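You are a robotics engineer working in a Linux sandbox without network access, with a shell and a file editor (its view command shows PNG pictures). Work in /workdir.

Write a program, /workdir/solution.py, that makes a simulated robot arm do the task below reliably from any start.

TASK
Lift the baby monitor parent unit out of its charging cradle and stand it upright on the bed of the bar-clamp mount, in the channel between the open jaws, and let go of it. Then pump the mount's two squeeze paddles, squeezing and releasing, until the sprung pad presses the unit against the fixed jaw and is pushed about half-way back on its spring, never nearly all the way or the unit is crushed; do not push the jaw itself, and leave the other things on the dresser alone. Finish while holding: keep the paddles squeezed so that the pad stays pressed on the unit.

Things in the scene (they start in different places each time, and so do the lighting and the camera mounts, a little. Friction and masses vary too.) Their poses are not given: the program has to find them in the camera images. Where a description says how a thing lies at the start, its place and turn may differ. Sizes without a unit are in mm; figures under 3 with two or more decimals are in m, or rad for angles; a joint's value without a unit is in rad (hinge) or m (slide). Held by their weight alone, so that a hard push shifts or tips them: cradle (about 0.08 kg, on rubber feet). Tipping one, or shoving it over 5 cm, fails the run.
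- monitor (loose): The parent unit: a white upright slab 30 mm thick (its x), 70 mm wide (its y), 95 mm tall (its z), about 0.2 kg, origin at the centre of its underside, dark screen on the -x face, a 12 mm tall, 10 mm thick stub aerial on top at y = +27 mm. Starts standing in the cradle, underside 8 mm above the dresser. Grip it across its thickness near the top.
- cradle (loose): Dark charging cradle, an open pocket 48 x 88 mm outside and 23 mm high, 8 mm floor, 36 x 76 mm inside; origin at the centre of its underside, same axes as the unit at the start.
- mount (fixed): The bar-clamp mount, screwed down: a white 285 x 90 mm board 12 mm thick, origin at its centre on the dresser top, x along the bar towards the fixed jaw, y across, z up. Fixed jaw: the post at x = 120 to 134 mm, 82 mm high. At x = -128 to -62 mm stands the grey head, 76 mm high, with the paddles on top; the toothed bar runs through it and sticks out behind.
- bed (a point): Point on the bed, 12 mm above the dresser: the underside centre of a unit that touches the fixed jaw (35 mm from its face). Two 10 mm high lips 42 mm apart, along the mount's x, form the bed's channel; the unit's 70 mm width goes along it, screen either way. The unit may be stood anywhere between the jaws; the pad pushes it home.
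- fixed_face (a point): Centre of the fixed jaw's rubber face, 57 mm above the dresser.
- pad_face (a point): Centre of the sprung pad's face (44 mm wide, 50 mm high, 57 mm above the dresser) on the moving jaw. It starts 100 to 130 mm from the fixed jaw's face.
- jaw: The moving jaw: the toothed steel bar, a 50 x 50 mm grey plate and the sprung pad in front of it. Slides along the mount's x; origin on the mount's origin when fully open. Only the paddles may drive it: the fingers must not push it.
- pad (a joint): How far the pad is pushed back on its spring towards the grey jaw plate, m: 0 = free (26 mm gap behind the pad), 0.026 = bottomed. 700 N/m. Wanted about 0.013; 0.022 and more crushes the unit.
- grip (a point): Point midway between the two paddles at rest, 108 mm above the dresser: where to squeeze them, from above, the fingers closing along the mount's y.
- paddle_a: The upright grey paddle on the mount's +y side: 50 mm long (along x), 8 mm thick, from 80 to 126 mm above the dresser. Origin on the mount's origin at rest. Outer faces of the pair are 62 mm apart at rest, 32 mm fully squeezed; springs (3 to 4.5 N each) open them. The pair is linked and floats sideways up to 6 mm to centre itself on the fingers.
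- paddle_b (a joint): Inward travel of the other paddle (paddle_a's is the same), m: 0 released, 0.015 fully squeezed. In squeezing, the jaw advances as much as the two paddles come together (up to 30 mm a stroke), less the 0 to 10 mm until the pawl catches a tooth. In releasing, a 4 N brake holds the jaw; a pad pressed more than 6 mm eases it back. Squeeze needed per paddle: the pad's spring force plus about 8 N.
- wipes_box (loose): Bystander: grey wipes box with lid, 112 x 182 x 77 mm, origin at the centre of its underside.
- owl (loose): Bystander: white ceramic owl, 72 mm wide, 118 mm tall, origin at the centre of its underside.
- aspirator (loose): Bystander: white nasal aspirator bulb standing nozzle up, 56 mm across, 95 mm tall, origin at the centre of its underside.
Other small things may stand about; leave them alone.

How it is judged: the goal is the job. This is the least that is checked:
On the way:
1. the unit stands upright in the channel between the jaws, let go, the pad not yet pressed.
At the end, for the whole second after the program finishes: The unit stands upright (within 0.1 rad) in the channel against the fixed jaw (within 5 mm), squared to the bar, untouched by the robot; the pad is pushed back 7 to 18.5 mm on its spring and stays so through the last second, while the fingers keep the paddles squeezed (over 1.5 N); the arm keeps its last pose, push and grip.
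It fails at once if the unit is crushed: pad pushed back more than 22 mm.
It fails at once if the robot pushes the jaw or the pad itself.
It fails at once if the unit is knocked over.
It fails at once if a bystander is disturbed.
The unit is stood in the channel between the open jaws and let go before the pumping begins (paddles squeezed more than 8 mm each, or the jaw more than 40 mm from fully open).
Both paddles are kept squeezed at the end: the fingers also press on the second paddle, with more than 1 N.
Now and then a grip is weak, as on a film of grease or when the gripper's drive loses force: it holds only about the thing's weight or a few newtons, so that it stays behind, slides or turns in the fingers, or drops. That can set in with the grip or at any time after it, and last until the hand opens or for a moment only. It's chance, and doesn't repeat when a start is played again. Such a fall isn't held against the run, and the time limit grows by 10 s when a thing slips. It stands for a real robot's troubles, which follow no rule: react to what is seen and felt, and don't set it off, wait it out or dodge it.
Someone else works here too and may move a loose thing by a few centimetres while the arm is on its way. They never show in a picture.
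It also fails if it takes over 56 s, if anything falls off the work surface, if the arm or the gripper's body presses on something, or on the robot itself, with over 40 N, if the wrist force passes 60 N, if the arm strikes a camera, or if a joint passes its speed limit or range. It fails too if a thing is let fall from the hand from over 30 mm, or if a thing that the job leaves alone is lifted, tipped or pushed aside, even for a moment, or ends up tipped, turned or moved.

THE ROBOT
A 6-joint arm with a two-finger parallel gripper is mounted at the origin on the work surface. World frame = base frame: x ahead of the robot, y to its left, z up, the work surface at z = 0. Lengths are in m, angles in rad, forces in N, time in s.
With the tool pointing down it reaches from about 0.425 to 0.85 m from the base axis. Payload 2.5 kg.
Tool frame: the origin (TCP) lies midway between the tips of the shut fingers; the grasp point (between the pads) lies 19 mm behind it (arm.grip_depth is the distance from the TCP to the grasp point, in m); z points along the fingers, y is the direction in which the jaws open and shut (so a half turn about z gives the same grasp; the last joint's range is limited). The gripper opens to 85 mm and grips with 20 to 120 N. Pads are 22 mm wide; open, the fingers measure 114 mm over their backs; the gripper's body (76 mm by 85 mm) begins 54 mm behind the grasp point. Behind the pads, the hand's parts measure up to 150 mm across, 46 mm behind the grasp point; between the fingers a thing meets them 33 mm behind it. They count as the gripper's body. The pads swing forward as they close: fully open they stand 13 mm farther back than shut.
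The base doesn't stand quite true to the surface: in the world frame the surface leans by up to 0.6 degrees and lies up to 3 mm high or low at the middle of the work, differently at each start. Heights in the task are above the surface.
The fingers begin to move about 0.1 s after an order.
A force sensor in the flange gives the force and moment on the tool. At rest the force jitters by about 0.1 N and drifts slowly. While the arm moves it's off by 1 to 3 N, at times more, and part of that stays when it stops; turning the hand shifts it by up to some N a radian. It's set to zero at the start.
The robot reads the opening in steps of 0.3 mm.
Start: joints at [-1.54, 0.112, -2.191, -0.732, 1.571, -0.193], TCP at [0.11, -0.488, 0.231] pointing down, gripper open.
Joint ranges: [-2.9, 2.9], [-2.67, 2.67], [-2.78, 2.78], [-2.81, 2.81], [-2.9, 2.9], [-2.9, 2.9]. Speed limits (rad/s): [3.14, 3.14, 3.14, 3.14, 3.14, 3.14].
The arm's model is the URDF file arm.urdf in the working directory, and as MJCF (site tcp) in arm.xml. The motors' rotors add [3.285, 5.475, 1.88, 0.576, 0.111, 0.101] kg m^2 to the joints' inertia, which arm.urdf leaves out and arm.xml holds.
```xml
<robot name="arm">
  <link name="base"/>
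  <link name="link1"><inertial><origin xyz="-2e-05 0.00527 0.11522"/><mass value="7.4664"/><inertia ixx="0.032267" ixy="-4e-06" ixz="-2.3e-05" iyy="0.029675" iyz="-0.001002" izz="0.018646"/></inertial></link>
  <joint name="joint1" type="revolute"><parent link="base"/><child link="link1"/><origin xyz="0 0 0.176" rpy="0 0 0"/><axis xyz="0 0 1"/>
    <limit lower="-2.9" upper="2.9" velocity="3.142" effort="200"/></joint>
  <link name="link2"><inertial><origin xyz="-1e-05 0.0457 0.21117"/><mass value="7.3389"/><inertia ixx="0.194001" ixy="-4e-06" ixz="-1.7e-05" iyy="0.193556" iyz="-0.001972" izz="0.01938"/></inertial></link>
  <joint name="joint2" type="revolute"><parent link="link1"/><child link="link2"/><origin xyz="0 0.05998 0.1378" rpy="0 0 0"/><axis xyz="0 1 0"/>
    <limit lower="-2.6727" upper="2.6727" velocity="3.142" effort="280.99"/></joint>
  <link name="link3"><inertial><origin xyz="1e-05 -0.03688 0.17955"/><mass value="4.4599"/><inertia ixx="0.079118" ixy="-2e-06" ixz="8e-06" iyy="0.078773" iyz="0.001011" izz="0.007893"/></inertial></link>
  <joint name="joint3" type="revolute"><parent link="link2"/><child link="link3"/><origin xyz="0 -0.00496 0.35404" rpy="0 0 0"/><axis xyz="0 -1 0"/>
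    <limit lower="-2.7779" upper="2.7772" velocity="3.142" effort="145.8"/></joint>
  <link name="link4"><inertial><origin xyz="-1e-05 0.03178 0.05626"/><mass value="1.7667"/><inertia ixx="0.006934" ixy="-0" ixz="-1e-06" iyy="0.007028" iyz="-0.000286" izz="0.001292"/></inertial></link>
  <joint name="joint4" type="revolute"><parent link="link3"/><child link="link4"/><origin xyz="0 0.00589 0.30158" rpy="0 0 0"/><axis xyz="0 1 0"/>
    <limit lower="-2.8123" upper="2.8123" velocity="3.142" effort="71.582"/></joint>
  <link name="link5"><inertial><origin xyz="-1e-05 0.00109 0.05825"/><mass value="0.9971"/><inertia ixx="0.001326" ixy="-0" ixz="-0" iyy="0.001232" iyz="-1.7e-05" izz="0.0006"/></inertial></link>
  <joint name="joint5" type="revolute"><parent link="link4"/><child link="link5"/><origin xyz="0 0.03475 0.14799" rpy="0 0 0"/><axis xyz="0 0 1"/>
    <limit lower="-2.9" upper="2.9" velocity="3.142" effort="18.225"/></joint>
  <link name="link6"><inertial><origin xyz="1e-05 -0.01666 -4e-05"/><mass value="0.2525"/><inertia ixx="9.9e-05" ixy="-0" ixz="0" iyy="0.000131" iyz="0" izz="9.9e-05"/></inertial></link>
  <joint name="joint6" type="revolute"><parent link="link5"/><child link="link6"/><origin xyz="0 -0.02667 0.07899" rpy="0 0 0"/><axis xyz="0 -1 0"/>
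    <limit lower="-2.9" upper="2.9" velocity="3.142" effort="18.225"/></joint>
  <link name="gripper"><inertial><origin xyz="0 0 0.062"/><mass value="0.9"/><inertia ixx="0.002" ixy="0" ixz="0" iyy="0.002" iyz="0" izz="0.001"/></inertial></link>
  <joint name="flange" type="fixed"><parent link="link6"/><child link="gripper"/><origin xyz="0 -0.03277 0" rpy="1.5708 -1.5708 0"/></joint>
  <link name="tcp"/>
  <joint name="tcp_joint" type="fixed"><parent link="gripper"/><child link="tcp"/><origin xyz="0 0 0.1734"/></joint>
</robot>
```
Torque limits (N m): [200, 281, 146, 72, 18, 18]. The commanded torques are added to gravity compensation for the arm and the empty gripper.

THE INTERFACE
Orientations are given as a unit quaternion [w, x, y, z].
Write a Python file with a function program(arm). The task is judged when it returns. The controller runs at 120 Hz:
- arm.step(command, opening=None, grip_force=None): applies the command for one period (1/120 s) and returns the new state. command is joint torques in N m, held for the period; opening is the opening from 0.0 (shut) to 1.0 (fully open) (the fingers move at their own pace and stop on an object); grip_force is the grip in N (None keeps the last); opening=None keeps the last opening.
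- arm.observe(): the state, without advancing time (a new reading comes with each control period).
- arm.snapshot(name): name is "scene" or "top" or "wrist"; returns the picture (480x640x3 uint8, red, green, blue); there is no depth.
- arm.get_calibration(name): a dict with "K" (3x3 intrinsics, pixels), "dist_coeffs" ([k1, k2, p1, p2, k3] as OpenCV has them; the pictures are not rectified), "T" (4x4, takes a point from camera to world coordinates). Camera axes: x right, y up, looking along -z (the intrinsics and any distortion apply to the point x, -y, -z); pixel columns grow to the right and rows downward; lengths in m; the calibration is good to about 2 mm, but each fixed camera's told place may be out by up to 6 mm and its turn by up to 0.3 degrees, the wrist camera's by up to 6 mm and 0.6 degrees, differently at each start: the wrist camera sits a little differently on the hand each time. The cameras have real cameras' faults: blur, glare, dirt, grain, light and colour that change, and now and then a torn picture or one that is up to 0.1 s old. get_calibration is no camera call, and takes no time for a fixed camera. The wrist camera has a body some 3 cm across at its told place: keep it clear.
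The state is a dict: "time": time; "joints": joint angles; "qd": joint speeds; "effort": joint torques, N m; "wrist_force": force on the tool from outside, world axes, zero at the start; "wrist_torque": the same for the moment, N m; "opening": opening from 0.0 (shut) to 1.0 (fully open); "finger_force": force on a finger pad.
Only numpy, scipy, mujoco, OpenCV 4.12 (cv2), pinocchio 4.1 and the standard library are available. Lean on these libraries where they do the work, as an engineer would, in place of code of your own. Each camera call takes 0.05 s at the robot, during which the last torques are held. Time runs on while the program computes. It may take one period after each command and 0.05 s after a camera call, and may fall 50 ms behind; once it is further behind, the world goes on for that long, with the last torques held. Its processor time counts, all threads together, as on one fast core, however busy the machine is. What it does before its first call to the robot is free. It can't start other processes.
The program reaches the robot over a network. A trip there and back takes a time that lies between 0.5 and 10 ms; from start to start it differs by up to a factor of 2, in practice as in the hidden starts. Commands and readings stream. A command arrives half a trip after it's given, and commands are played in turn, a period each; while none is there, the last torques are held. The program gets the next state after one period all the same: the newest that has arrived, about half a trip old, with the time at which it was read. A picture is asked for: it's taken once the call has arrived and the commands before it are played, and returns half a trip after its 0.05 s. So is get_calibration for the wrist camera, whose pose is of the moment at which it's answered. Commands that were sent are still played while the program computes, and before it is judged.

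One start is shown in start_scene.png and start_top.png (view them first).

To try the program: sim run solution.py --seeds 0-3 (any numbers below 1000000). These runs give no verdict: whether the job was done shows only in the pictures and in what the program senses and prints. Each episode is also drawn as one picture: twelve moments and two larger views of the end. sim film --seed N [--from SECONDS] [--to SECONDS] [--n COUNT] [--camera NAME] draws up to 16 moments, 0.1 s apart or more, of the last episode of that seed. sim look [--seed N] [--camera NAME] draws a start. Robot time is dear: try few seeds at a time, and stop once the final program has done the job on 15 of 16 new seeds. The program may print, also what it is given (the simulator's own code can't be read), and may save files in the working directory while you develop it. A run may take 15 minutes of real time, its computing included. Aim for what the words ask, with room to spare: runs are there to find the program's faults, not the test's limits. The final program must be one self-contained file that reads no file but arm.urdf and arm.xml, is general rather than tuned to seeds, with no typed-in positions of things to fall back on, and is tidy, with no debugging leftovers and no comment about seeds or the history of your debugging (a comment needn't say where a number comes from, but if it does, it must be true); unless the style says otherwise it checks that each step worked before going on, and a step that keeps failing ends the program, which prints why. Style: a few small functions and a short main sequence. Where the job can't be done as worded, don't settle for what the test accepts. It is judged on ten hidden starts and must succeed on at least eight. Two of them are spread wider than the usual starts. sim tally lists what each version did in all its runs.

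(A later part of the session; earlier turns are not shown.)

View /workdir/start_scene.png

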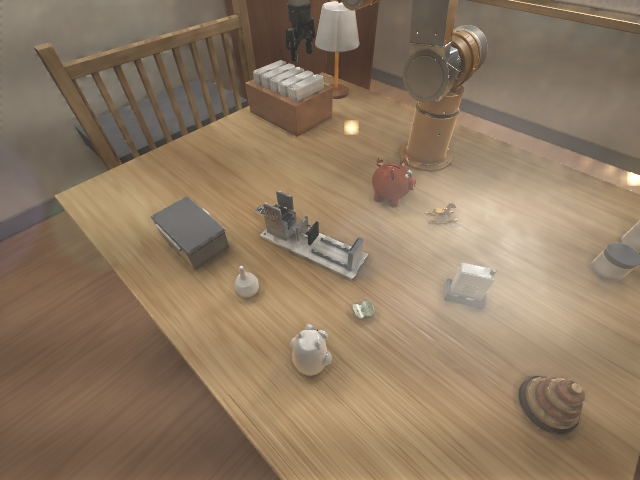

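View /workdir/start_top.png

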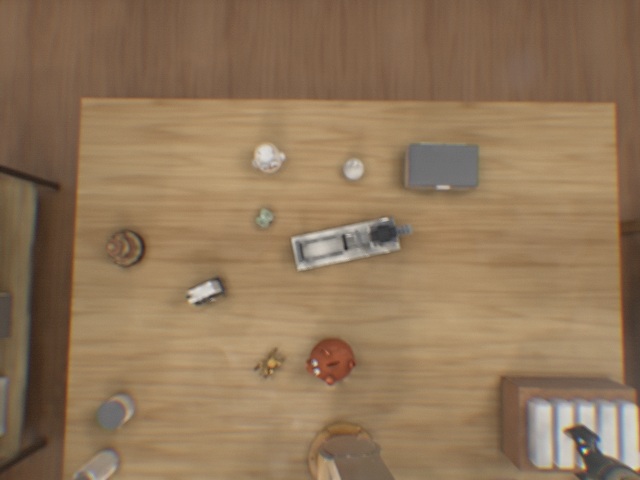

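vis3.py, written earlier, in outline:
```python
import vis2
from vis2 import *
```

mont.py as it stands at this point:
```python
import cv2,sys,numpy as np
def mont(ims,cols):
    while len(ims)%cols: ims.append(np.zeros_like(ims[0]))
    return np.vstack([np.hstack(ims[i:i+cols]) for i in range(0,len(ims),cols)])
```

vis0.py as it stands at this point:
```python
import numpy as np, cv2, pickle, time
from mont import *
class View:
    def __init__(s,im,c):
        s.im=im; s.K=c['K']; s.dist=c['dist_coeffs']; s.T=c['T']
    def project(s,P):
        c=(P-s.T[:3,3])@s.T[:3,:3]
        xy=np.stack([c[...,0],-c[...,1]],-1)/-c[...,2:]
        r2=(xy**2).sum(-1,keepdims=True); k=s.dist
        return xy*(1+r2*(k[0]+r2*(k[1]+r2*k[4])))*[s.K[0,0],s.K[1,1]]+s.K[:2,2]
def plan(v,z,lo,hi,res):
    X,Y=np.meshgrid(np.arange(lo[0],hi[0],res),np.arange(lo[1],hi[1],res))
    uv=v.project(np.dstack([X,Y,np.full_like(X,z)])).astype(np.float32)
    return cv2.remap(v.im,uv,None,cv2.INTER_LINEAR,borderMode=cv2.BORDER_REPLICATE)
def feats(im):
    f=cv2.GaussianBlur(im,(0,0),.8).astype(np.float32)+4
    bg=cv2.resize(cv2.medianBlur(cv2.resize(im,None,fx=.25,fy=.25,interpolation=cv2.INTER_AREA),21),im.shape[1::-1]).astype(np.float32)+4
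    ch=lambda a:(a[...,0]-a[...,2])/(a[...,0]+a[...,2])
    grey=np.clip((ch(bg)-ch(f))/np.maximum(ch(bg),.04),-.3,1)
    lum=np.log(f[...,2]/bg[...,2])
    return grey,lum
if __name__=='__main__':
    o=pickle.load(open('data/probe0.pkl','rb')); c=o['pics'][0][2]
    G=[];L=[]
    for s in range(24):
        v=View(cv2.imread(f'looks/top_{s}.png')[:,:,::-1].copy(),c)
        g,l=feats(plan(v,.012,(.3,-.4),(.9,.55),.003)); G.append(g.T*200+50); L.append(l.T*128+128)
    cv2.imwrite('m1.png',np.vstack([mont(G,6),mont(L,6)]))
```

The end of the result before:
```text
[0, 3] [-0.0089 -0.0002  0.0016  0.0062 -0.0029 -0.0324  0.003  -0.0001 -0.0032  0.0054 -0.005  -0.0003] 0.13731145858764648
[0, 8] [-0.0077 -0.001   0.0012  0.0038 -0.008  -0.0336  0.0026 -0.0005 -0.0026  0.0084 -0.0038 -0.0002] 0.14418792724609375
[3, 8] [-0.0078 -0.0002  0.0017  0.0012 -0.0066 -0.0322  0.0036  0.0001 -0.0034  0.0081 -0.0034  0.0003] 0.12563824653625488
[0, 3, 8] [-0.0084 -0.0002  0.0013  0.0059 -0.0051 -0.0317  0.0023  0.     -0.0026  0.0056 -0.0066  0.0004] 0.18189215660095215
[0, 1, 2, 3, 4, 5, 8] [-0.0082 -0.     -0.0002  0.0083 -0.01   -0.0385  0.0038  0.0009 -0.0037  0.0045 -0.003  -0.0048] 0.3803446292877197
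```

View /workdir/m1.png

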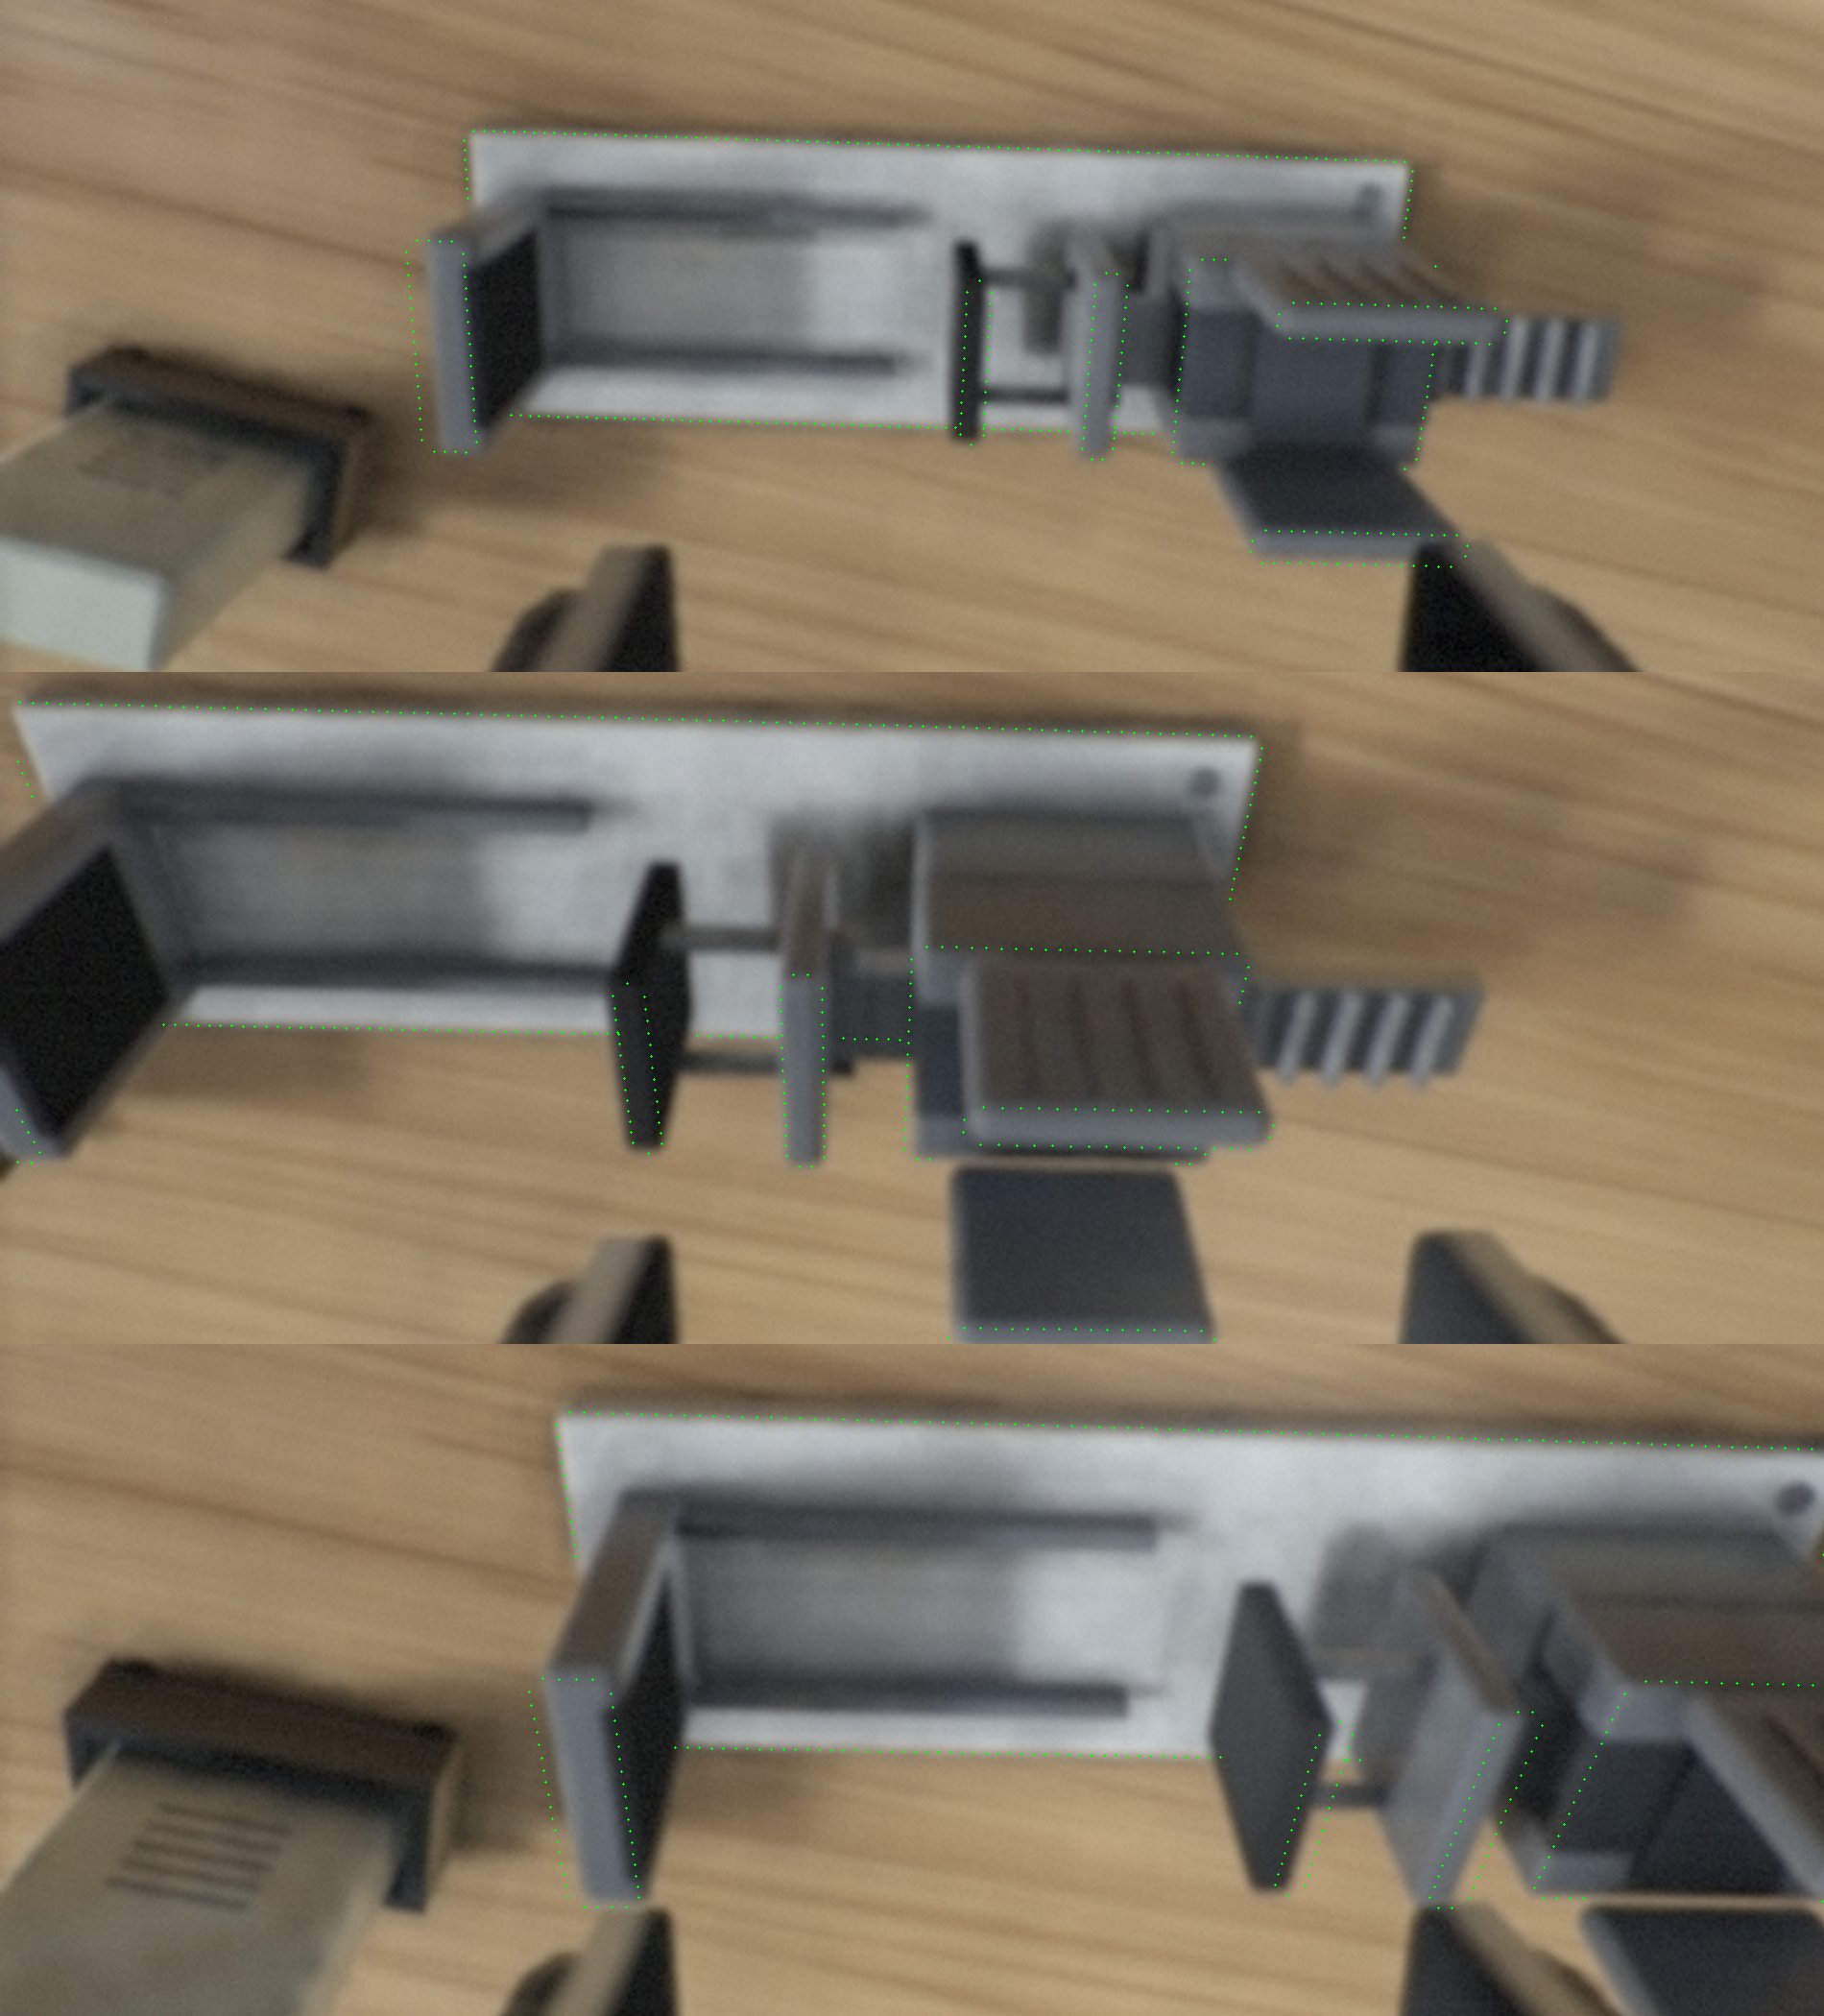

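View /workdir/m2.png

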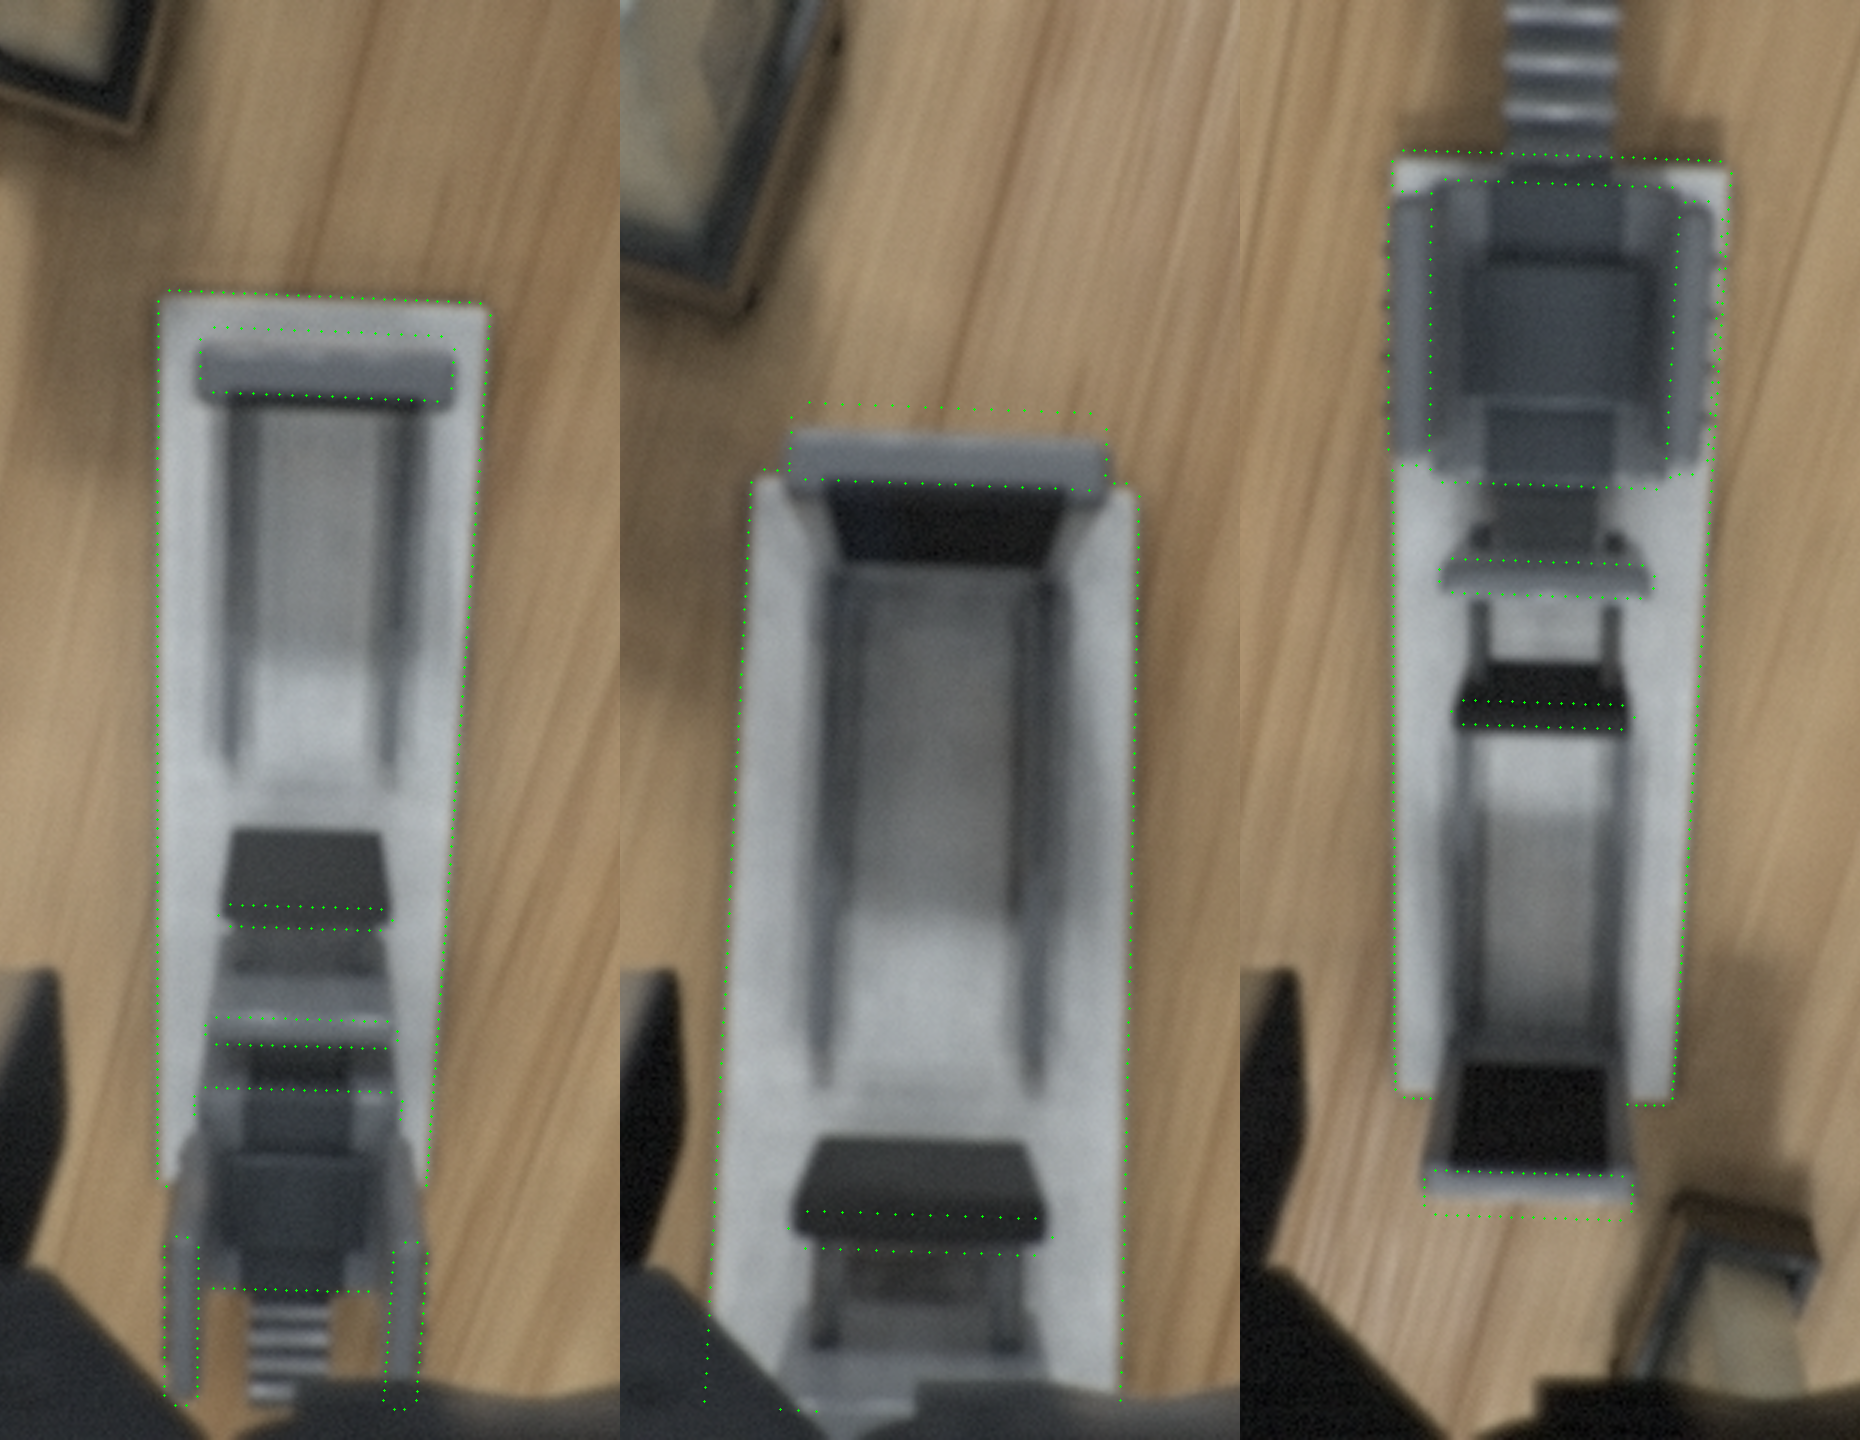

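```bash
cd /workdir; cat > vis4.py <<'E'
from vis3 import *
np.set_printoptions(precision=4,suppress=True,linewidth=170); cv2.setNumThreads(1)
o=pickle.load(open('data/survey1.pkl','rb'))
for gam in (1,2.2):
    V=[View(p[1],p[2]) for p in o[2:]]
    for v in V:
        f=cv2.GaussianBlur((v.im.astype(np.float32)/255)**gam,(0,0),1.); f/=np.median(f,(0,1))
        v.f=f/gam/1.2
    p0=frame([.5606,.1046,0])@twist([0,0,0,0,0,1.833])
    sig=np.array([.02,.02,.0025,.006,.006,.1]); cs=np.array([.0035]*3+[.006]*3)
    for use in ([0,3],[0,8],[3,8],[0,1,2,3,4,5,8]):
        vs=[V[i] for i in use]
        for v in V: v.T=v.told
        ms=[match(MOUNT,align(MOUNT,p0,v,.02,np.arange(-.06,.07,.02))[1],v,7) for v in vs]
        x=np.zeros(12)
        for r in (7,5,4,3,3):
            x,pose,C=solve(ms,vs,p0,sig,cs,x)
            for v in V: v.T=v.told@C
            ms=[match(MOUNT,pose,v,r) for v in vs]
        print(gam,use,x*np.r_[sig,cs])
    for ax,val,z in [(0,142.5,12),(0,-142.5,12),(1,45,12),(1,-45,12),(0,134,82),(0,120,82),(1,28,82),(1,-28,82),(0,-62,76),(0,-128,76),(1,31,126),(1,-31,126),(1,23,126),(1,-23,126),(0,-70,126),(0,-120,126)]:
        out=[]
        for v in vs:
            P,uv,n,w=match(MOUNT,pose,v,7); k=(abs(P[:,ax]*1e3-val)<.01)&(abs(P[:,2]*1e3-z)<.01)
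            if not k.any(): out.append('    -'); continue
            a=v.project(apply(pose,P[k])); d=v.project(apply(pose,P[k]+np.eye(3)[ax]*1e-3))-a
            out.append('%5.1f'%np.median(((uv[k]-a)*n[k]).sum(1)/(d*n[k]).sum(1)))
        print(ax,val,z,'\t',*out)
E
python vis4.py
```

```text
1 [0, 3] [-0.008  -0.0001  0.0001  0.0017  0.0007 -0.0325  0.0028  0.0005 -0.      0.0051 -0.0052 -0.0005]
1 [0, 8] [-0.0081  0.     -0.      0.0055 -0.0082 -0.0322  0.0059  0.0001  0.0001  0.0058  0.002   0.0026]
1 [3, 8] [-0.008  -0.0002 -0.0005  0.006  -0.005  -0.0311  0.0053 -0.0012  0.0007  0.0085  0.001   0.0023]
1 [0, 1, 2, 3, 4, 5, 8] [-0.0078 -0.      0.      0.0063 -0.0037 -0.0384  0.0047  0.0004  0.0005  0.0053 -0.0006 -0.0049]
0 142.5 12 	  -0.4  -0.6   1.0   0.0     -  -1.1     -
0 -142.5 12 	   0.1  -0.2   0.5     -     -     -   0.4
1 45 12 	   0.0   0.2   0.2   0.0  -0.2  -0.3  -0.4
1 -45 12 	   0.0  -0.2   0.0   0.2   0.3   0.0   0.2
0 134 82 	  -3.4     -  -2.1  -3.3     -   1.2     -
0 120 82 	   0.8   1.3   2.0  -1.2     -   0.0     -
1 28 82 	   1.2   0.8     -   1.3     -   0.9     -
1 -28 82 	  -0.6     -  -2.2  -1.7     -  -0.1     -
0 -62 76 	  -1.6  -2.6   0.7     -  -1.6     -  -1.5
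0 -128 76 	  -2.4  -1.8     -     -     -     -  -2.7
1 31 126 	     -     -     -     -     -     -  -0.6
1 -31 126 	   1.1   0.0     -     -     -     -  -0.6
1 23 126 	     -     -     -     -     -     -   0.7
1 -23 126 	  -0.3   0.1     -     -     -     -  -1.5
0 -70 126 	   1.1  -2.3  -0.7     -     -     -  -2.7
0 -120 126 	  -4.1  -2.2     -     -     -     -  -2.1
2.2 [0, 3] [-0.009   0.0002 -0.0011  0.0023 -0.0094 -0.0344  0.0026  0.0031  0.0032 -0.0017 -0.0046 -0.0004]
2.2 [0, 8] [ 0.0043 -0.0114 -0.001  -0.0037  0.0019 -0.0364 -0.005   0.0097  0.0049  0.0096  0.0014 -0.001 ]
2.2 [3, 8] [ 0.0044 -0.0006 -0.0016 -0.0007  0.0027 -0.034   0.0036  0.0095  0.0061  0.0108 -0.0043  0.0001]
2.2 [0, 1, 2, 3, 4, 5, 8] [-0.0093  0.     -0.0006 -0.0018 -0.0123 -0.0408  0.0047  0.0004  0.0028  0.0052 -0.0008 -0.0044]
0 142.5 12 	   1.5   1.6   2.6   2.0     -  -0.4     -
0 -142.5 12 	   0.5   0.7  -0.2     -     -     -   1.0
1 45 12 	   0.0   0.3   0.4  -0.4  -0.2  -0.2  -0.3
1 -45 12 	   0.0  -0.2  -0.2   0.2   0.2   0.2   0.0
0 134 82 	  -0.6     -   0.3  -0.2     -  -1.8     -
0 120 82 	   4.2  -2.0   0.1  -0.7     -   3.1     -
1 28 82 	   1.0   0.2     -   1.7     -  -0.4     -
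1 -28 82 	  -0.4     -  -1.4  -2.4     -  -0.3     -
0 -62 76 	  -0.6  -0.5  -0.2     -  -1.7     -   0.2
0 -128 76 	  -2.2  -1.1     -     -     -     -  -1.5
1 31 126 	     -     -     -     -     -     -  -1.1
1 -31 126 	   0.3   0.6     -     -     -     -  -2.3
1 23 126 	     -     -     -     -     -     -   0.3
1 -23 126 	  -1.5  -0.3     -     -     -     -  -3.2
0 -70 126 	   1.4  -0.2  -1.0     -     -     -  -0.6
0 -120 126 	  -3.5  -1.1     -     -     -     -  -0.9
```

```bash
cd /workdir; cat > part_a.py <<'E'
"""Stand the baby monitor in the bar clamp and pump the clamp until the pad is half pressed.

The top camera finds things roughly (painted box models slid over the picture), the wrist camera
finds them exactly (the models' top rims fitted to edges), and the pad is felt through the fingers.
"""
from itertools import product

import cv2
import mujoco
import numpy as np
from scipy.optimize import least_squares

DT = 1 / 120
MM = 1e-3
STROKE = 85 * MM  # the gripper's full opening

# Boxes in a thing's own frame: x, y and z limits in mm, then the shade of the top and of the sides.
BOARD = [(-142.5, 142.5, -45, 45, 0, 12, 0.5, 0.0)]
POST = [(120, 132, -29.5, 29.5, 12, 82, -0.1, -0.4)]
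HEAD = [(-129, -63, -28, 28, 12, 76, -0.4, -0.3)]
PADDLES = [(-120, -70, -31, -23, 80, 126, -0.1, -0.4), (-120, -70, 23, 31, 80, 126, -0.1, -0.4)]
LIPS = [(10, 120, -25, -21, 12, 22, -0.1, -0.2), (10, 120, 21, 25, 12, 22, -0.1, -0.2)]
BAR = [(-170, -128, -12, 12, 50, 64, -0.1, -0.3), (-62, -10, -20, 20, 50, 70, -0.1, -0.2)]
MOUNT_RIMS = BOARD + POST + HEAD + PADDLES
MOUNT = BOARD + LIPS + BAR + POST + HEAD + PADDLES
SLAB = [(-15, 15, -35, 35, 0, 95, 0.6, 0.05)]
UNIT = SLAB + [(-4.5, 4.5, 22.5, 31.5, 95, 107, -0.7, -0.7)]
CRADLED_UNIT = [(-24, 24, -44, 44, -8, 15, -0.7, -0.7)] + UNIT


class Failure(Exception):
    """A step that could not be made to work."""


# ---------------------------------------------------------------- poses (4x4 matrices)

def shift(x=0.0, y=0.0, z=0.0):
    T = np.eye(4)
    T[:3, 3] = x, y, z
    return T


def turn(x=0.0, y=0.0, z=0.0):
    T = np.eye(4)
    T[:3, :3] = cv2.Rodrigues(np.array([x, y, z], float))[0]
    return T


def twist(six):
    return shift(*six[:3]) @ turn(*six[3:])


def between(a, b):
    """The twist that takes pose a to pose b, in a's frame."""
    d = np.linalg.solve(a, b)
    return np.r_[d[:3, 3], cv2.Rodrigues(d[:3, :3])[0].ravel()]


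def apply(T, points):
    return points @ T[:3, :3].T + T[:3, 3]


def heading(T):
    return np.arctan2(T[1, 0], T[0, 0])


def level(T):
    return shift(*T[:3, 3]) @ turn(z=heading(T))


def at_height(T, z):
    return shift(z=z - T[2, 3]) @ T


def ease(u):
    u = np.clip(u, 0, 1)
    return u**3 * (10 - 15 * u + 6 * u * u)


DOWN = turn(x=np.pi)


# ---------------------------------------------------------------- the arm

class Robot:
    FRICTION = np.array([2.0, 2.0, 1.2, 1.0, 0.2, 0.22])
    STIFFNESS = np.array([450, 450, 450, 550, 700, 700])

    def __init__(self, arm):
        self.model = mujoco.MjModel.from_xml_path("arm.xml")
        self.model.opt.gravity[:] = 0
        self.model.opt.disableflags |= mujoco.mjtDisableBit.mjDSBL_CONSTRAINT
        self.data = mujoco.MjData(self.model)
        self.arm = arm
        self.state = arm.observe()
        self.q = np.array(self.state["joints"])
        self.integral = np.zeros(6)
        self.width, self.force = STROKE, 40.0
        self.camera_fix = np.eye(4)

    def fk(self, q):
        self.data.qpos[:] = q
        mujoco.mj_kinematics(self.model, self.data)
        T = shift(*self.data.site_xpos[0])
        T[:3, :3] = self.data.site_xmat[0].reshape(3, 3)
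        return T

    def ik(self, goal, q):
        J = np.zeros((6, 6))
        for _ in range(60):
            T = self.fk(q)
            error = (between(T, goal).reshape(2, 3) @ T[:3, :3].T).ravel()
            if abs(error[:3]).max() < 1e-7 and abs(error).max() < 2e-5:
                return q
            mujoco.mj_comPos(self.model, self.data)
            mujoco.mj_jacSite(self.model, self.data, J[:3], J[3:], 0)
            dq = np.linalg.solve(J, error)
            q = q + dq / max(1, abs(dq).max() / 0.3)
        raise Failure(f"the point {goal[:3, 3].round(3)} is out of reach")

    @property
    def target(self):
        return self.fk(self.q)

    @property
    def tool(self):
        return self.fk(self.state["joints"])

    @property
    def gap(self):
        return self.state["opening"] * STROKE

    def step(self, qd=0.0, qdd=0.0):
        """One period of computed-torque control towards self.q."""
        s, d = self.state, self.data
        error = self.q - s["joints"]
        self.integral += DT * 6 * self.STIFFNESS * error
        d.qpos[:], d.qvel[:] = s["joints"], qd
        d.qacc[:] = qdd + self.STIFFNESS * error + 38 * (qd - s["qd"]) + self.integral
        mujoco.mj_inverse(self.model, d)
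        torque = d.qfrc_inverse + self.FRICTION * np.tanh(qd / 0.02)
        self.state = self.arm.step(torque, self.width / STROKE, self.force)

    def wait(self, seconds):
        """Hold still; returns the states seen."""
        return [self.step() or self.state for _ in range(round(seconds / DT))]

    def follow(self, joints_at, seconds, stop=None):
        """Track joints_at(0..1) smoothly; returns False if stop() cut the move short."""
        n = int(seconds / DT)
        before = now = self.q
        for i in range(1, n + 2):
            after = joints_at(ease(i / n))
            if abs(after).max() > 2.85:
                raise Failure("a joint would leave its range")
            self.q = now
            self.step((after - before) / (2 * DT), (after - 2 * now + before) / DT**2)
            if stop and stop():
                return False
            before, now = now, after
        return True

    def swing(self, goal):
        """Move in joint space, for travel well above the dresser."""
        start = self.q
        bearing = np.arctan2(goal[1, 3], goal[0, 3])
        wrist = (bearing - heading(goal) + np.pi) % (2 * np.pi) - np.pi
        span = self.ik(goal, np.array([bearing, 0.3, -1.8, -0.5, np.pi / 2, wrist])) - start
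        far = abs(span).max()
        self.follow(lambda u: start + u * span, max(far / 1.2, 0.9 * np.sqrt(far), 0.4))

    def line(self, goal, speed=0.2, stop=None):
        """Move the tool along a straight line at the given mean speed."""
        start = self.target
        d = between(start, goal)
        far, angle = np.linalg.norm(d[:3]), np.linalg.norm(d[3:])
        seconds = max(far / speed, 1.8 * np.sqrt(far), angle, 0.9 * np.sqrt(angle), 0.2)
        return self.follow(lambda u: self.ik(start @ twist(u * d), self.q), seconds, stop)

    def lower(self, goal, speed, limit):
        """Like line, but stops and returns False on meeting an upward force over the limit."""
        rest = np.mean([s["wrist_force"][2] for s in self.wait(0.08)])
        felt = [rest] * 3

        def touched():
            felt.append(self.state["wrist_force"][2])
            return min(felt[-3:]) > rest + limit

        if self.line(goal, speed, touched):
            return True
        self.q = np.array(self.state["joints"])
        return False

    def fingers(self, width, force=None):
        """Order a width and wait until the fingers have stopped."""
        self.width, self.force = width, force or self.force
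        self.wait(0.2)
        for _ in range(25):
            last = self.gap
            self.wait(0.08)
            if abs(self.gap - last) < 0.4 * MM:
                break

    def look(self, name="wrist"):
        """The median of three pictures, which drops a torn or stale one."""
        self.wait(0.15)
        a, b, c = (self.arm.snapshot(name) for _ in range(3))
        image = np.maximum(np.minimum(a, b), np.minimum(np.maximum(a, b), c))
        calibration = self.arm.get_calibration(name)
        self.state = self.arm.observe()
        if name == "wrist":
            return View(image, calibration, self.camera_fix, self.tool, self.gap)
        return View(image, calibration)


# ---------------------------------------------------------------- seeing

def corners(box, pose):
    return apply(pose, np.array(list(product(box[0:2], box[2:4], box[4:6]))) * MM)


def fill(image, pixels, value):
    cv2.fillConvexPoly(image, cv2.convexHull(np.int32(pixels * 16)), value, shift=4)


class View:
    """A picture with its camera pose, an edge channel and a coarse (greyness, shade) map."""

    def __init__(self, image, calibration, fix=np.eye(4), tool=None, gap=0.0):
        self.K, self.dist = calibration["K"], calibration["dist_coeffs"]
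        self.told = calibration["T"]
        self.T = self.told @ fix
        self.free = np.ones(image.shape[:2], np.uint8)
        self.shrink = 1
        if tool is not None:
            self.shrink = 3
            self.mask_hand(tool, gap / MM / 2)
        rgb = cv2.GaussianBlur(image.astype(np.float32), (0, 0), 1.0) + 4
        wood = np.median(rgb[::8, ::8][self.free[::8, ::8] > 0], axis=0)
        self.colour = rgb / wood
        red, _, blue = cv2.split(self.resize(rgb))
        warmth = max((wood[0] - wood[2]) / (wood[0] + wood[2]), 0.04)
        grey = np.clip(1 - (red - blue) / (red + blue) / warmth, -0.3, 1)
        shade = np.clip(np.log(blue / wood[2]), -1, 1)
        self.map = np.dstack([grey, shade]).astype(np.float32) * self.resize(self.free)[..., None]

    def resize(self, image):
        return cv2.resize(image, None, fx=1 / self.shrink, fy=1 / self.shrink, interpolation=cv2.INTER_AREA)

    def mask_hand(self, tool, half):
        for side in (1, -1):
            for box in ((-14, 14, side * (half - 3), side * (half + 22), -60, 0),
                        (-22, 22, side * (half - 3), side * 80, -80, -48)):
                fill(self.free, self.project(corners(box, tool)), 0)
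        self.free[445:] = 0

    def project(self, points, T=None):
        T = self.T if T is None else T
        p = (points - T[:3, 3]) @ T[:3, :3]
        xy = p[..., :2] * [1, -1] / -p[..., 2:]
        r2, k = (xy**2).sum(-1, keepdims=True), self.dist
        return xy * (1 + r2 * (k[0] + r2 * (k[1] + r2 * k[4]))) * np.diag(self.K)[:2] + self.K[:2, 2]

    def ground(self, pixel, z):
        """The point at height z that is seen at a pixel."""
        x, y = cv2.undistortPoints(np.float64([[pixel]]), self.K, self.dist).ravel()
        ray = self.T[:3, :3] @ [x, -y, -1]
        return self.T[:3, 3] + ray * (z - self.T[2, 3]) / ray[2]

    def sample(self, pixels):
        return cv2.remap(self.colour, np.float32(pixels), None, cv2.INTER_LINEAR, borderMode=cv2.BORDER_REPLICATE)


def slide(view, boxes, pose, reach):
    """Paint the boxes as seen at a pose and slide them over the picture; returns (score, pose)."""
    points = np.array([corners(box, pose) for box in boxes])
    pixels = (view.project(points) + 0.5) / view.shrink - 0.5
    anchor = points[-1].mean(0)
    scale = view.K[0, 0] / view.shrink / np.linalg.norm(anchor - view.T[:3, 3])
    margin, reach = 15 * MM * scale, int(reach * scale) + 1
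    low = np.int32(pixels.min((0, 1)) - margin)
    size = np.int32(pixels.max((0, 1)) + margin) - low + 1
    painted = np.zeros((size[1], size[0], 2), np.float32)
    for box, p, uv in zip(boxes, points, pixels - low):
        fill(painted, uv, (0.6, box[7]))
        fill(painted, uv[np.argsort(p[:, 2])[4:]], (1.0, box[6]))
    window = cv2.warpAffine(view.map, np.c_[np.eye(2), reach - low], tuple(size + 2 * reach))
    scores = cv2.matchTemplate(window, cv2.GaussianBlur(painted, (0, 0), 0.8), cv2.TM_CCOEFF_NORMED)
    _, score, _, at = cv2.minMaxLoc(scores)
    seen = view.ground(view.project(anchor) + (np.array(at) - reach) * view.shrink, anchor[2])
    return score, shift(*seen - anchor) @ pose


def search(view, boxes, pose, offsets, yaws, reach):
    """slide from a grid of starts round a pose; returns (score, pose) pairs, best first."""
    starts = (shift(*xy, 0) @ shift(*pose[:3, 3]) @ turn(z=yaw) @ shift(*-pose[:3, 3]) @ pose
              for xy, yaw in product(offsets, yaws))
    return sorted((slide(view, boxes, start, reach) for start in starts), key=lambda found: -found[0])


def rims(view, boxes, pose):
    """Visible points on the boxes' top rims, with their pixels and image normals."""
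    points, along = [], []
    for box in boxes:
        c = corners(box, np.eye(4))
        top = c[np.sort(np.argsort(apply(pose, c)[:, 2])[4:])][[0, 1, 3, 2]]
        for a, b in zip(top, np.roll(top, 1, axis=0)):
            length = np.linalg.norm(b - a)
            count = int(min(length / (2.5 * MM), 40))
            points += list(np.linspace(a, b, count + 2)[1:-1])
            along += [(b - a) / length * MM] * count
    points, along = np.array(points), np.array(along)
    limits = np.array(boxes)[:, :6].reshape(-1, 3, 2) * MM + [0.2 * MM, -0.2 * MM]
    rays = apply(np.linalg.inv(pose), view.T[:3, 3]) - points + 1e-9
    t = (limits - points[:, None, :, None]) / rays[:, None, :, None]
    hidden = (np.maximum(t.min(3).max(2), 0) < t.max(3).min(2)).any(1)
    pixels = view.project(apply(pose, points))
    normals = (view.project(apply(pose, points + along)) - pixels)[:, ::-1] * [1, -1]
    normals /= np.linalg.norm(normals, axis=1, keepdims=True)
    u, v = np.clip(pixels, 0, [639, 479]).astype(int).T
    shown = ~hidden & (u > 4) & (u < 635) & (v > 4) & (view.free[v, u] > 0)
    return points[shown], pixels[shown], normals[shown]


def edges(view, boxes, pose, reach):
    """For each rim point the strongest edge within reach pixels: (points, edges, normals, weights)."""
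    points, pixels, normals = rims(view, boxes, pose)
    if len(points) == 0:
        return points, pixels, normals, np.zeros(0)
    offsets = np.arange(-reach - 1, reach + 1.1, 0.25)
    colours = view.sample(pixels[:, None] + offsets[:, None] * normals[:, None])
    contrast = np.linalg.norm(colours[:, 8:] - colours[:, :-8], axis=2)
    peak = (contrast[:, 1:-1] >= contrast[:, 2:]) & (contrast[:, 1:-1] > contrast[:, :-2])
    offsets = offsets[5:-5]
    strength = contrast[:, 1:-1] * peak * (1 - 0.5 * (offsets / reach) ** 2)
    found = pixels + offsets[strength.argmax(1), None] * normals
    return points, found, normals, np.minimum(strength.max(1) / 0.12, 1)


def fit(views, boxes, guesses, slack, camera_slack=np.zeros(6), reach=8):
    """Fit a pose, and with camera_slack the wrist camera's seat too, to the edges in the views.

    Returns the pose, the camera's correction, and the share of rim points that lie on an edge.
    """
    fix = np.linalg.solve(views[0].told, views[0].T)
    slack, start = np.r_[slack, camera_slack], guesses[0]
    loose = np.flatnonzero(slack)

    def unpack(x):
        six = np.zeros(12)
        six[loose] = x * slack[loose]
        return start @ twist(six[:6]), fix @ twist(six[6:])

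    def misses(x):
        pose, seat = unpack(x)
        return [((view.project(apply(pose, points), view.told @ seat) - found) * normals).sum(1)
                for view, (points, found, normals, _) in zip(views, matches)]

    def cost(x):
        miss = np.concatenate(misses(x))
        return np.r_[weights * np.sign(miss) * np.sqrt(np.log1p(miss**2)) / 2, x]

    x = np.zeros(len(loose))
    for pixels in (reach, reach, 5, 4):
        matches = [edges(view, boxes, guess, pixels) for view, guess in zip(views, guesses)]
        weights = np.concatenate([match[3] for match in matches])
        x = least_squares(cost, x, xtol=1e-3, ftol=1e-3, max_nfev=15).x
        pose, seat = unpack(x)
        guesses = [pose] * len(views)
        for view in views:
            view.T = view.told @ seat
    share = min(np.sum((abs(miss) < 1.5) & (match[3] > 0.3)) / max(len(miss), 30)
                for miss, match in zip(misses(x), matches))
    return pose, seat, share
E
cat > t1.py <<'E'
from part_a import *
import pickle,time
np.set_printoptions(precision=3,suppress=True,linewidth=170); cv2.setNumThreads(1)
o=pickle.load(open('data/probe0.pkl','rb')); c=o['pics'][0][2]
def distinct(f,n=3):
    keep=[]
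    for s,p in f:
        if all(np.linalg.norm(p[:2,3]-k[1][:2,3])>.05 for k in keep): keep.append((s,p))
        if len(keep)==n: break
    return keep
fm=lambda f:np.r_[f[0],f[1][:2,3],heading(f[1])]
for s in range(24):
    v=View(cv2.imread(f'looks/top_{s}.png')[:,:,::-1].copy(),c); t=time.time()
    m=distinct(search(v,MOUNT,shift(.6),[(0,-.22),(0,.22)],np.arange(0,6.28,.1),.27)); t1=time.time()
    u=distinct(search(v,CRADLED_UNIT,shift(.6,0,.008),product((-.13,.13),(-.39,-.13,.13,.39)),np.arange(0,6.28,.2),.14))
    print(s,fm(m[0]),'%.2f'%m[1][0],fm(u[0]),fm(u[1]),'%.2f %.2f'%(t1-t,time.time()-t1))
o=pickle.load(open('data/survey1.pkl','rb'))
def mk(p):
    T=shift(*p[4][0]);T[:3,:3]=p[4][1]; return View(p[1],p[2],np.eye(4),T,.085)
p0=shift(.5606,.1046,0)@turn(z=1.833)
for use in ([0,3],[0,8],[3,8]):
    t=time.time()
    V=[mk(o[2+i]) for i in use]
    g=[search(v,MOUNT,p0,[(0,0)],np.arange(-.1,.11,.025),.03)[0] for v in V]
    pose,seat,sh=fit(V,MOUNT_RIMS,[x[1] for x in g],[.02,.02,.0025,.006,.006,.1],[.0035]*3+[.006]*3)
    print([fm(x) for x in g],between(p0,pose)*1e3,between(np.eye(4),seat)*1e3,sh,time.time()-t)
from mont import *
cv2.imwrite('m1.png',mont([o[2+i][1][:,:,::-1]*2+(1-v.free[...,None])*np.uint8(50) for i,v in zip(use,V)],2))
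E
python t1.py
```

View /workdir/m1.png

```text
0 [0.901 0.554 0.019 1.3  ] 0.57 [0.78  0.571 0.318 0.2  ] [0.75  0.779 0.193 2.6  ] 0.85 0.65
1 [0.91  0.566 0.095 1.8  ] 0.80 [0.82  0.447 0.303 0.   ] [ 0.712  0.767 -0.04   2.4  ] 0.92 0.70
2 [ 0.875  0.5   -0.083  1.3  ] 0.53 [0.805 0.524 0.339 0.4  ] [0.73  0.778 0.006 0.6  ] 0.83 0.59
3 [ 0.853  0.543 -0.168  1.6  ] 0.57 [ 0.76   0.571  0.335 -0.483] [ 0.714  0.798  0.191 -2.083] 0.85 0.67
4 [ 0.882  0.512 -0.091  1.3  ] 0.59 [0.83  0.554 0.182 0.2  ] [ 0.706  0.731  0.219 -2.283] 0.90 0.65
5 [ 0.845  0.519 -0.076  1.4  ] 0.51 [0.854 0.391 0.242 0.4  ] [ 0.663  0.78   0.221 -2.883] 0.88 0.67
6 [ 0.882  0.531 -0.046  1.5  ] 0.56 [ 0.843  0.481  0.249 -0.083] [ 0.722  0.801 -0.002 -0.683] 0.86 0.66
7 [ 0.9    0.593 -0.118  1.4  ] 0.71 [ 0.867  0.402  0.169 -0.483] [ 0.719  0.746  0.219 -0.483] 0.86 0.64
8 [ 0.86   0.497 -0.013  1.7  ] 0.58 [ 0.828  0.424  0.238 -0.283] [0.736 0.803 0.244 2.6  ] 0.90 0.74
9 [ 0.819  0.486 -0.178  1.7  ] 0.56 [ 0.773  0.534  0.377 -0.283] [ 0.653  0.746 -0.034 -2.483] 0.90 0.66
10 [ 0.867  0.551 -0.121  1.3  ] 0.68 [ 0.866  0.5    0.224 -0.083] [ 0.708  0.795  0.206 -2.283] 0.93 0.68
11 [ 0.858  0.489 -0.164  1.3  ] 0.54 [0.828 0.412 0.132 0.2  ] [ 0.682  0.731 -0.011 -1.083] 0.90 0.67
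12 [ 0.876  0.613 -0.101  1.4  ] 0.80 [0.787 0.566 0.328 0.2  ] [ 0.65   0.759 -0.047  2.8  ] 0.84 0.65
13 [ 0.876  0.598 -0.138  1.4  ] 0.63 [0.794 0.538 0.293 0.4  ] [ 0.714  0.782  0.173 -2.283] 0.82 0.64
14 [ 0.872  0.667 -0.037  1.7  ] 0.53 [ 0.796  0.527  0.364 -0.283] [ 0.697  0.799 -0.256  0.4  ] 0.91 0.70
15 [ 0.878  0.519 -0.118  1.3  ] 0.72 [0.816 0.488 0.214 0.2  ] [ 0.692  0.813  0.166 -2.083] 0.93 0.73
16 [0.842 0.463 0.005 1.5  ] 0.58 [0.814 0.583 0.326 0.6  ] [ 0.647  0.737 -0.269  0.4  ] 0.89 0.67
17 [ 0.865  0.619 -0.093  1.5  ] 0.55 [ 0.827  0.637  0.287 -0.683] [ 0.682  0.742 -0.252 -0.683] 0.87 0.72
18 [ 0.83   0.517 -0.036  1.3  ] 0.60 [ 0.753  0.642  0.235 -0.083] [ 0.703  0.769  0.165 -2.283] 0.89 0.67
19 [0.82  0.535 0.018 1.3  ] 0.51 [0.826 0.444 0.209 0.6  ] [ 0.7    0.755 -0.227 -1.083] 0.85 0.67
20 [ 0.855  0.576 -0.022  1.6  ] 0.52 [0.886 0.451 0.26  0.   ] [ 0.721  0.747  0.016 -2.683] 0.91 0.71
21 [ 0.842  0.539 -0.113  1.4  ] 0.70 [0.858 0.54  0.262 0.2  ] [ 0.735  0.778 -0.01  -2.283] 0.91 0.68
22 [ 0.848  0.611 -0.043  1.7  ] 0.48 [0.818 0.527 0.19  0.   ] [ 0.643  0.741  0.17  -0.483] 0.93 0.69
23 [ 0.828  0.573 -0.12   1.3  ] 0.67 [0.805 0.6   0.273 0.2  ] [ 0.66   0.763 -0.212 -0.283] 0.89 0.71
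[array([0.875, 0.559, 0.1  , 1.808]), array([0.884, 0.559, 0.09 , 1.808])] [ -8.272  -0.077  -0.053   3.28   -4.615 -33.139] [ 2.937  0.773  0.346  4.126 -4.936 -0.452] 0.7664233576642335 0.11114621162414551
[array([0.875, 0.559, 0.1  , 1.808]), array([0.867, 0.565, 0.102, 1.808])] [ -8.183  -0.422  -0.041   7.095  -7.335 -32.183] [4.887 1.424 0.513 3.591 0.271 1.678] 0.745928338762215 0.11240625381469727
[array([0.884, 0.559, 0.09 , 1.808]), array([0.867, 0.565, 0.102, 1.808])] [ -8.023  -0.175   0.055   7.313  -8.312 -32.504] [5.495 1.235 0.258 3.528 1.334 2.352] 0.7737226277372263 0.11801314353942871
```

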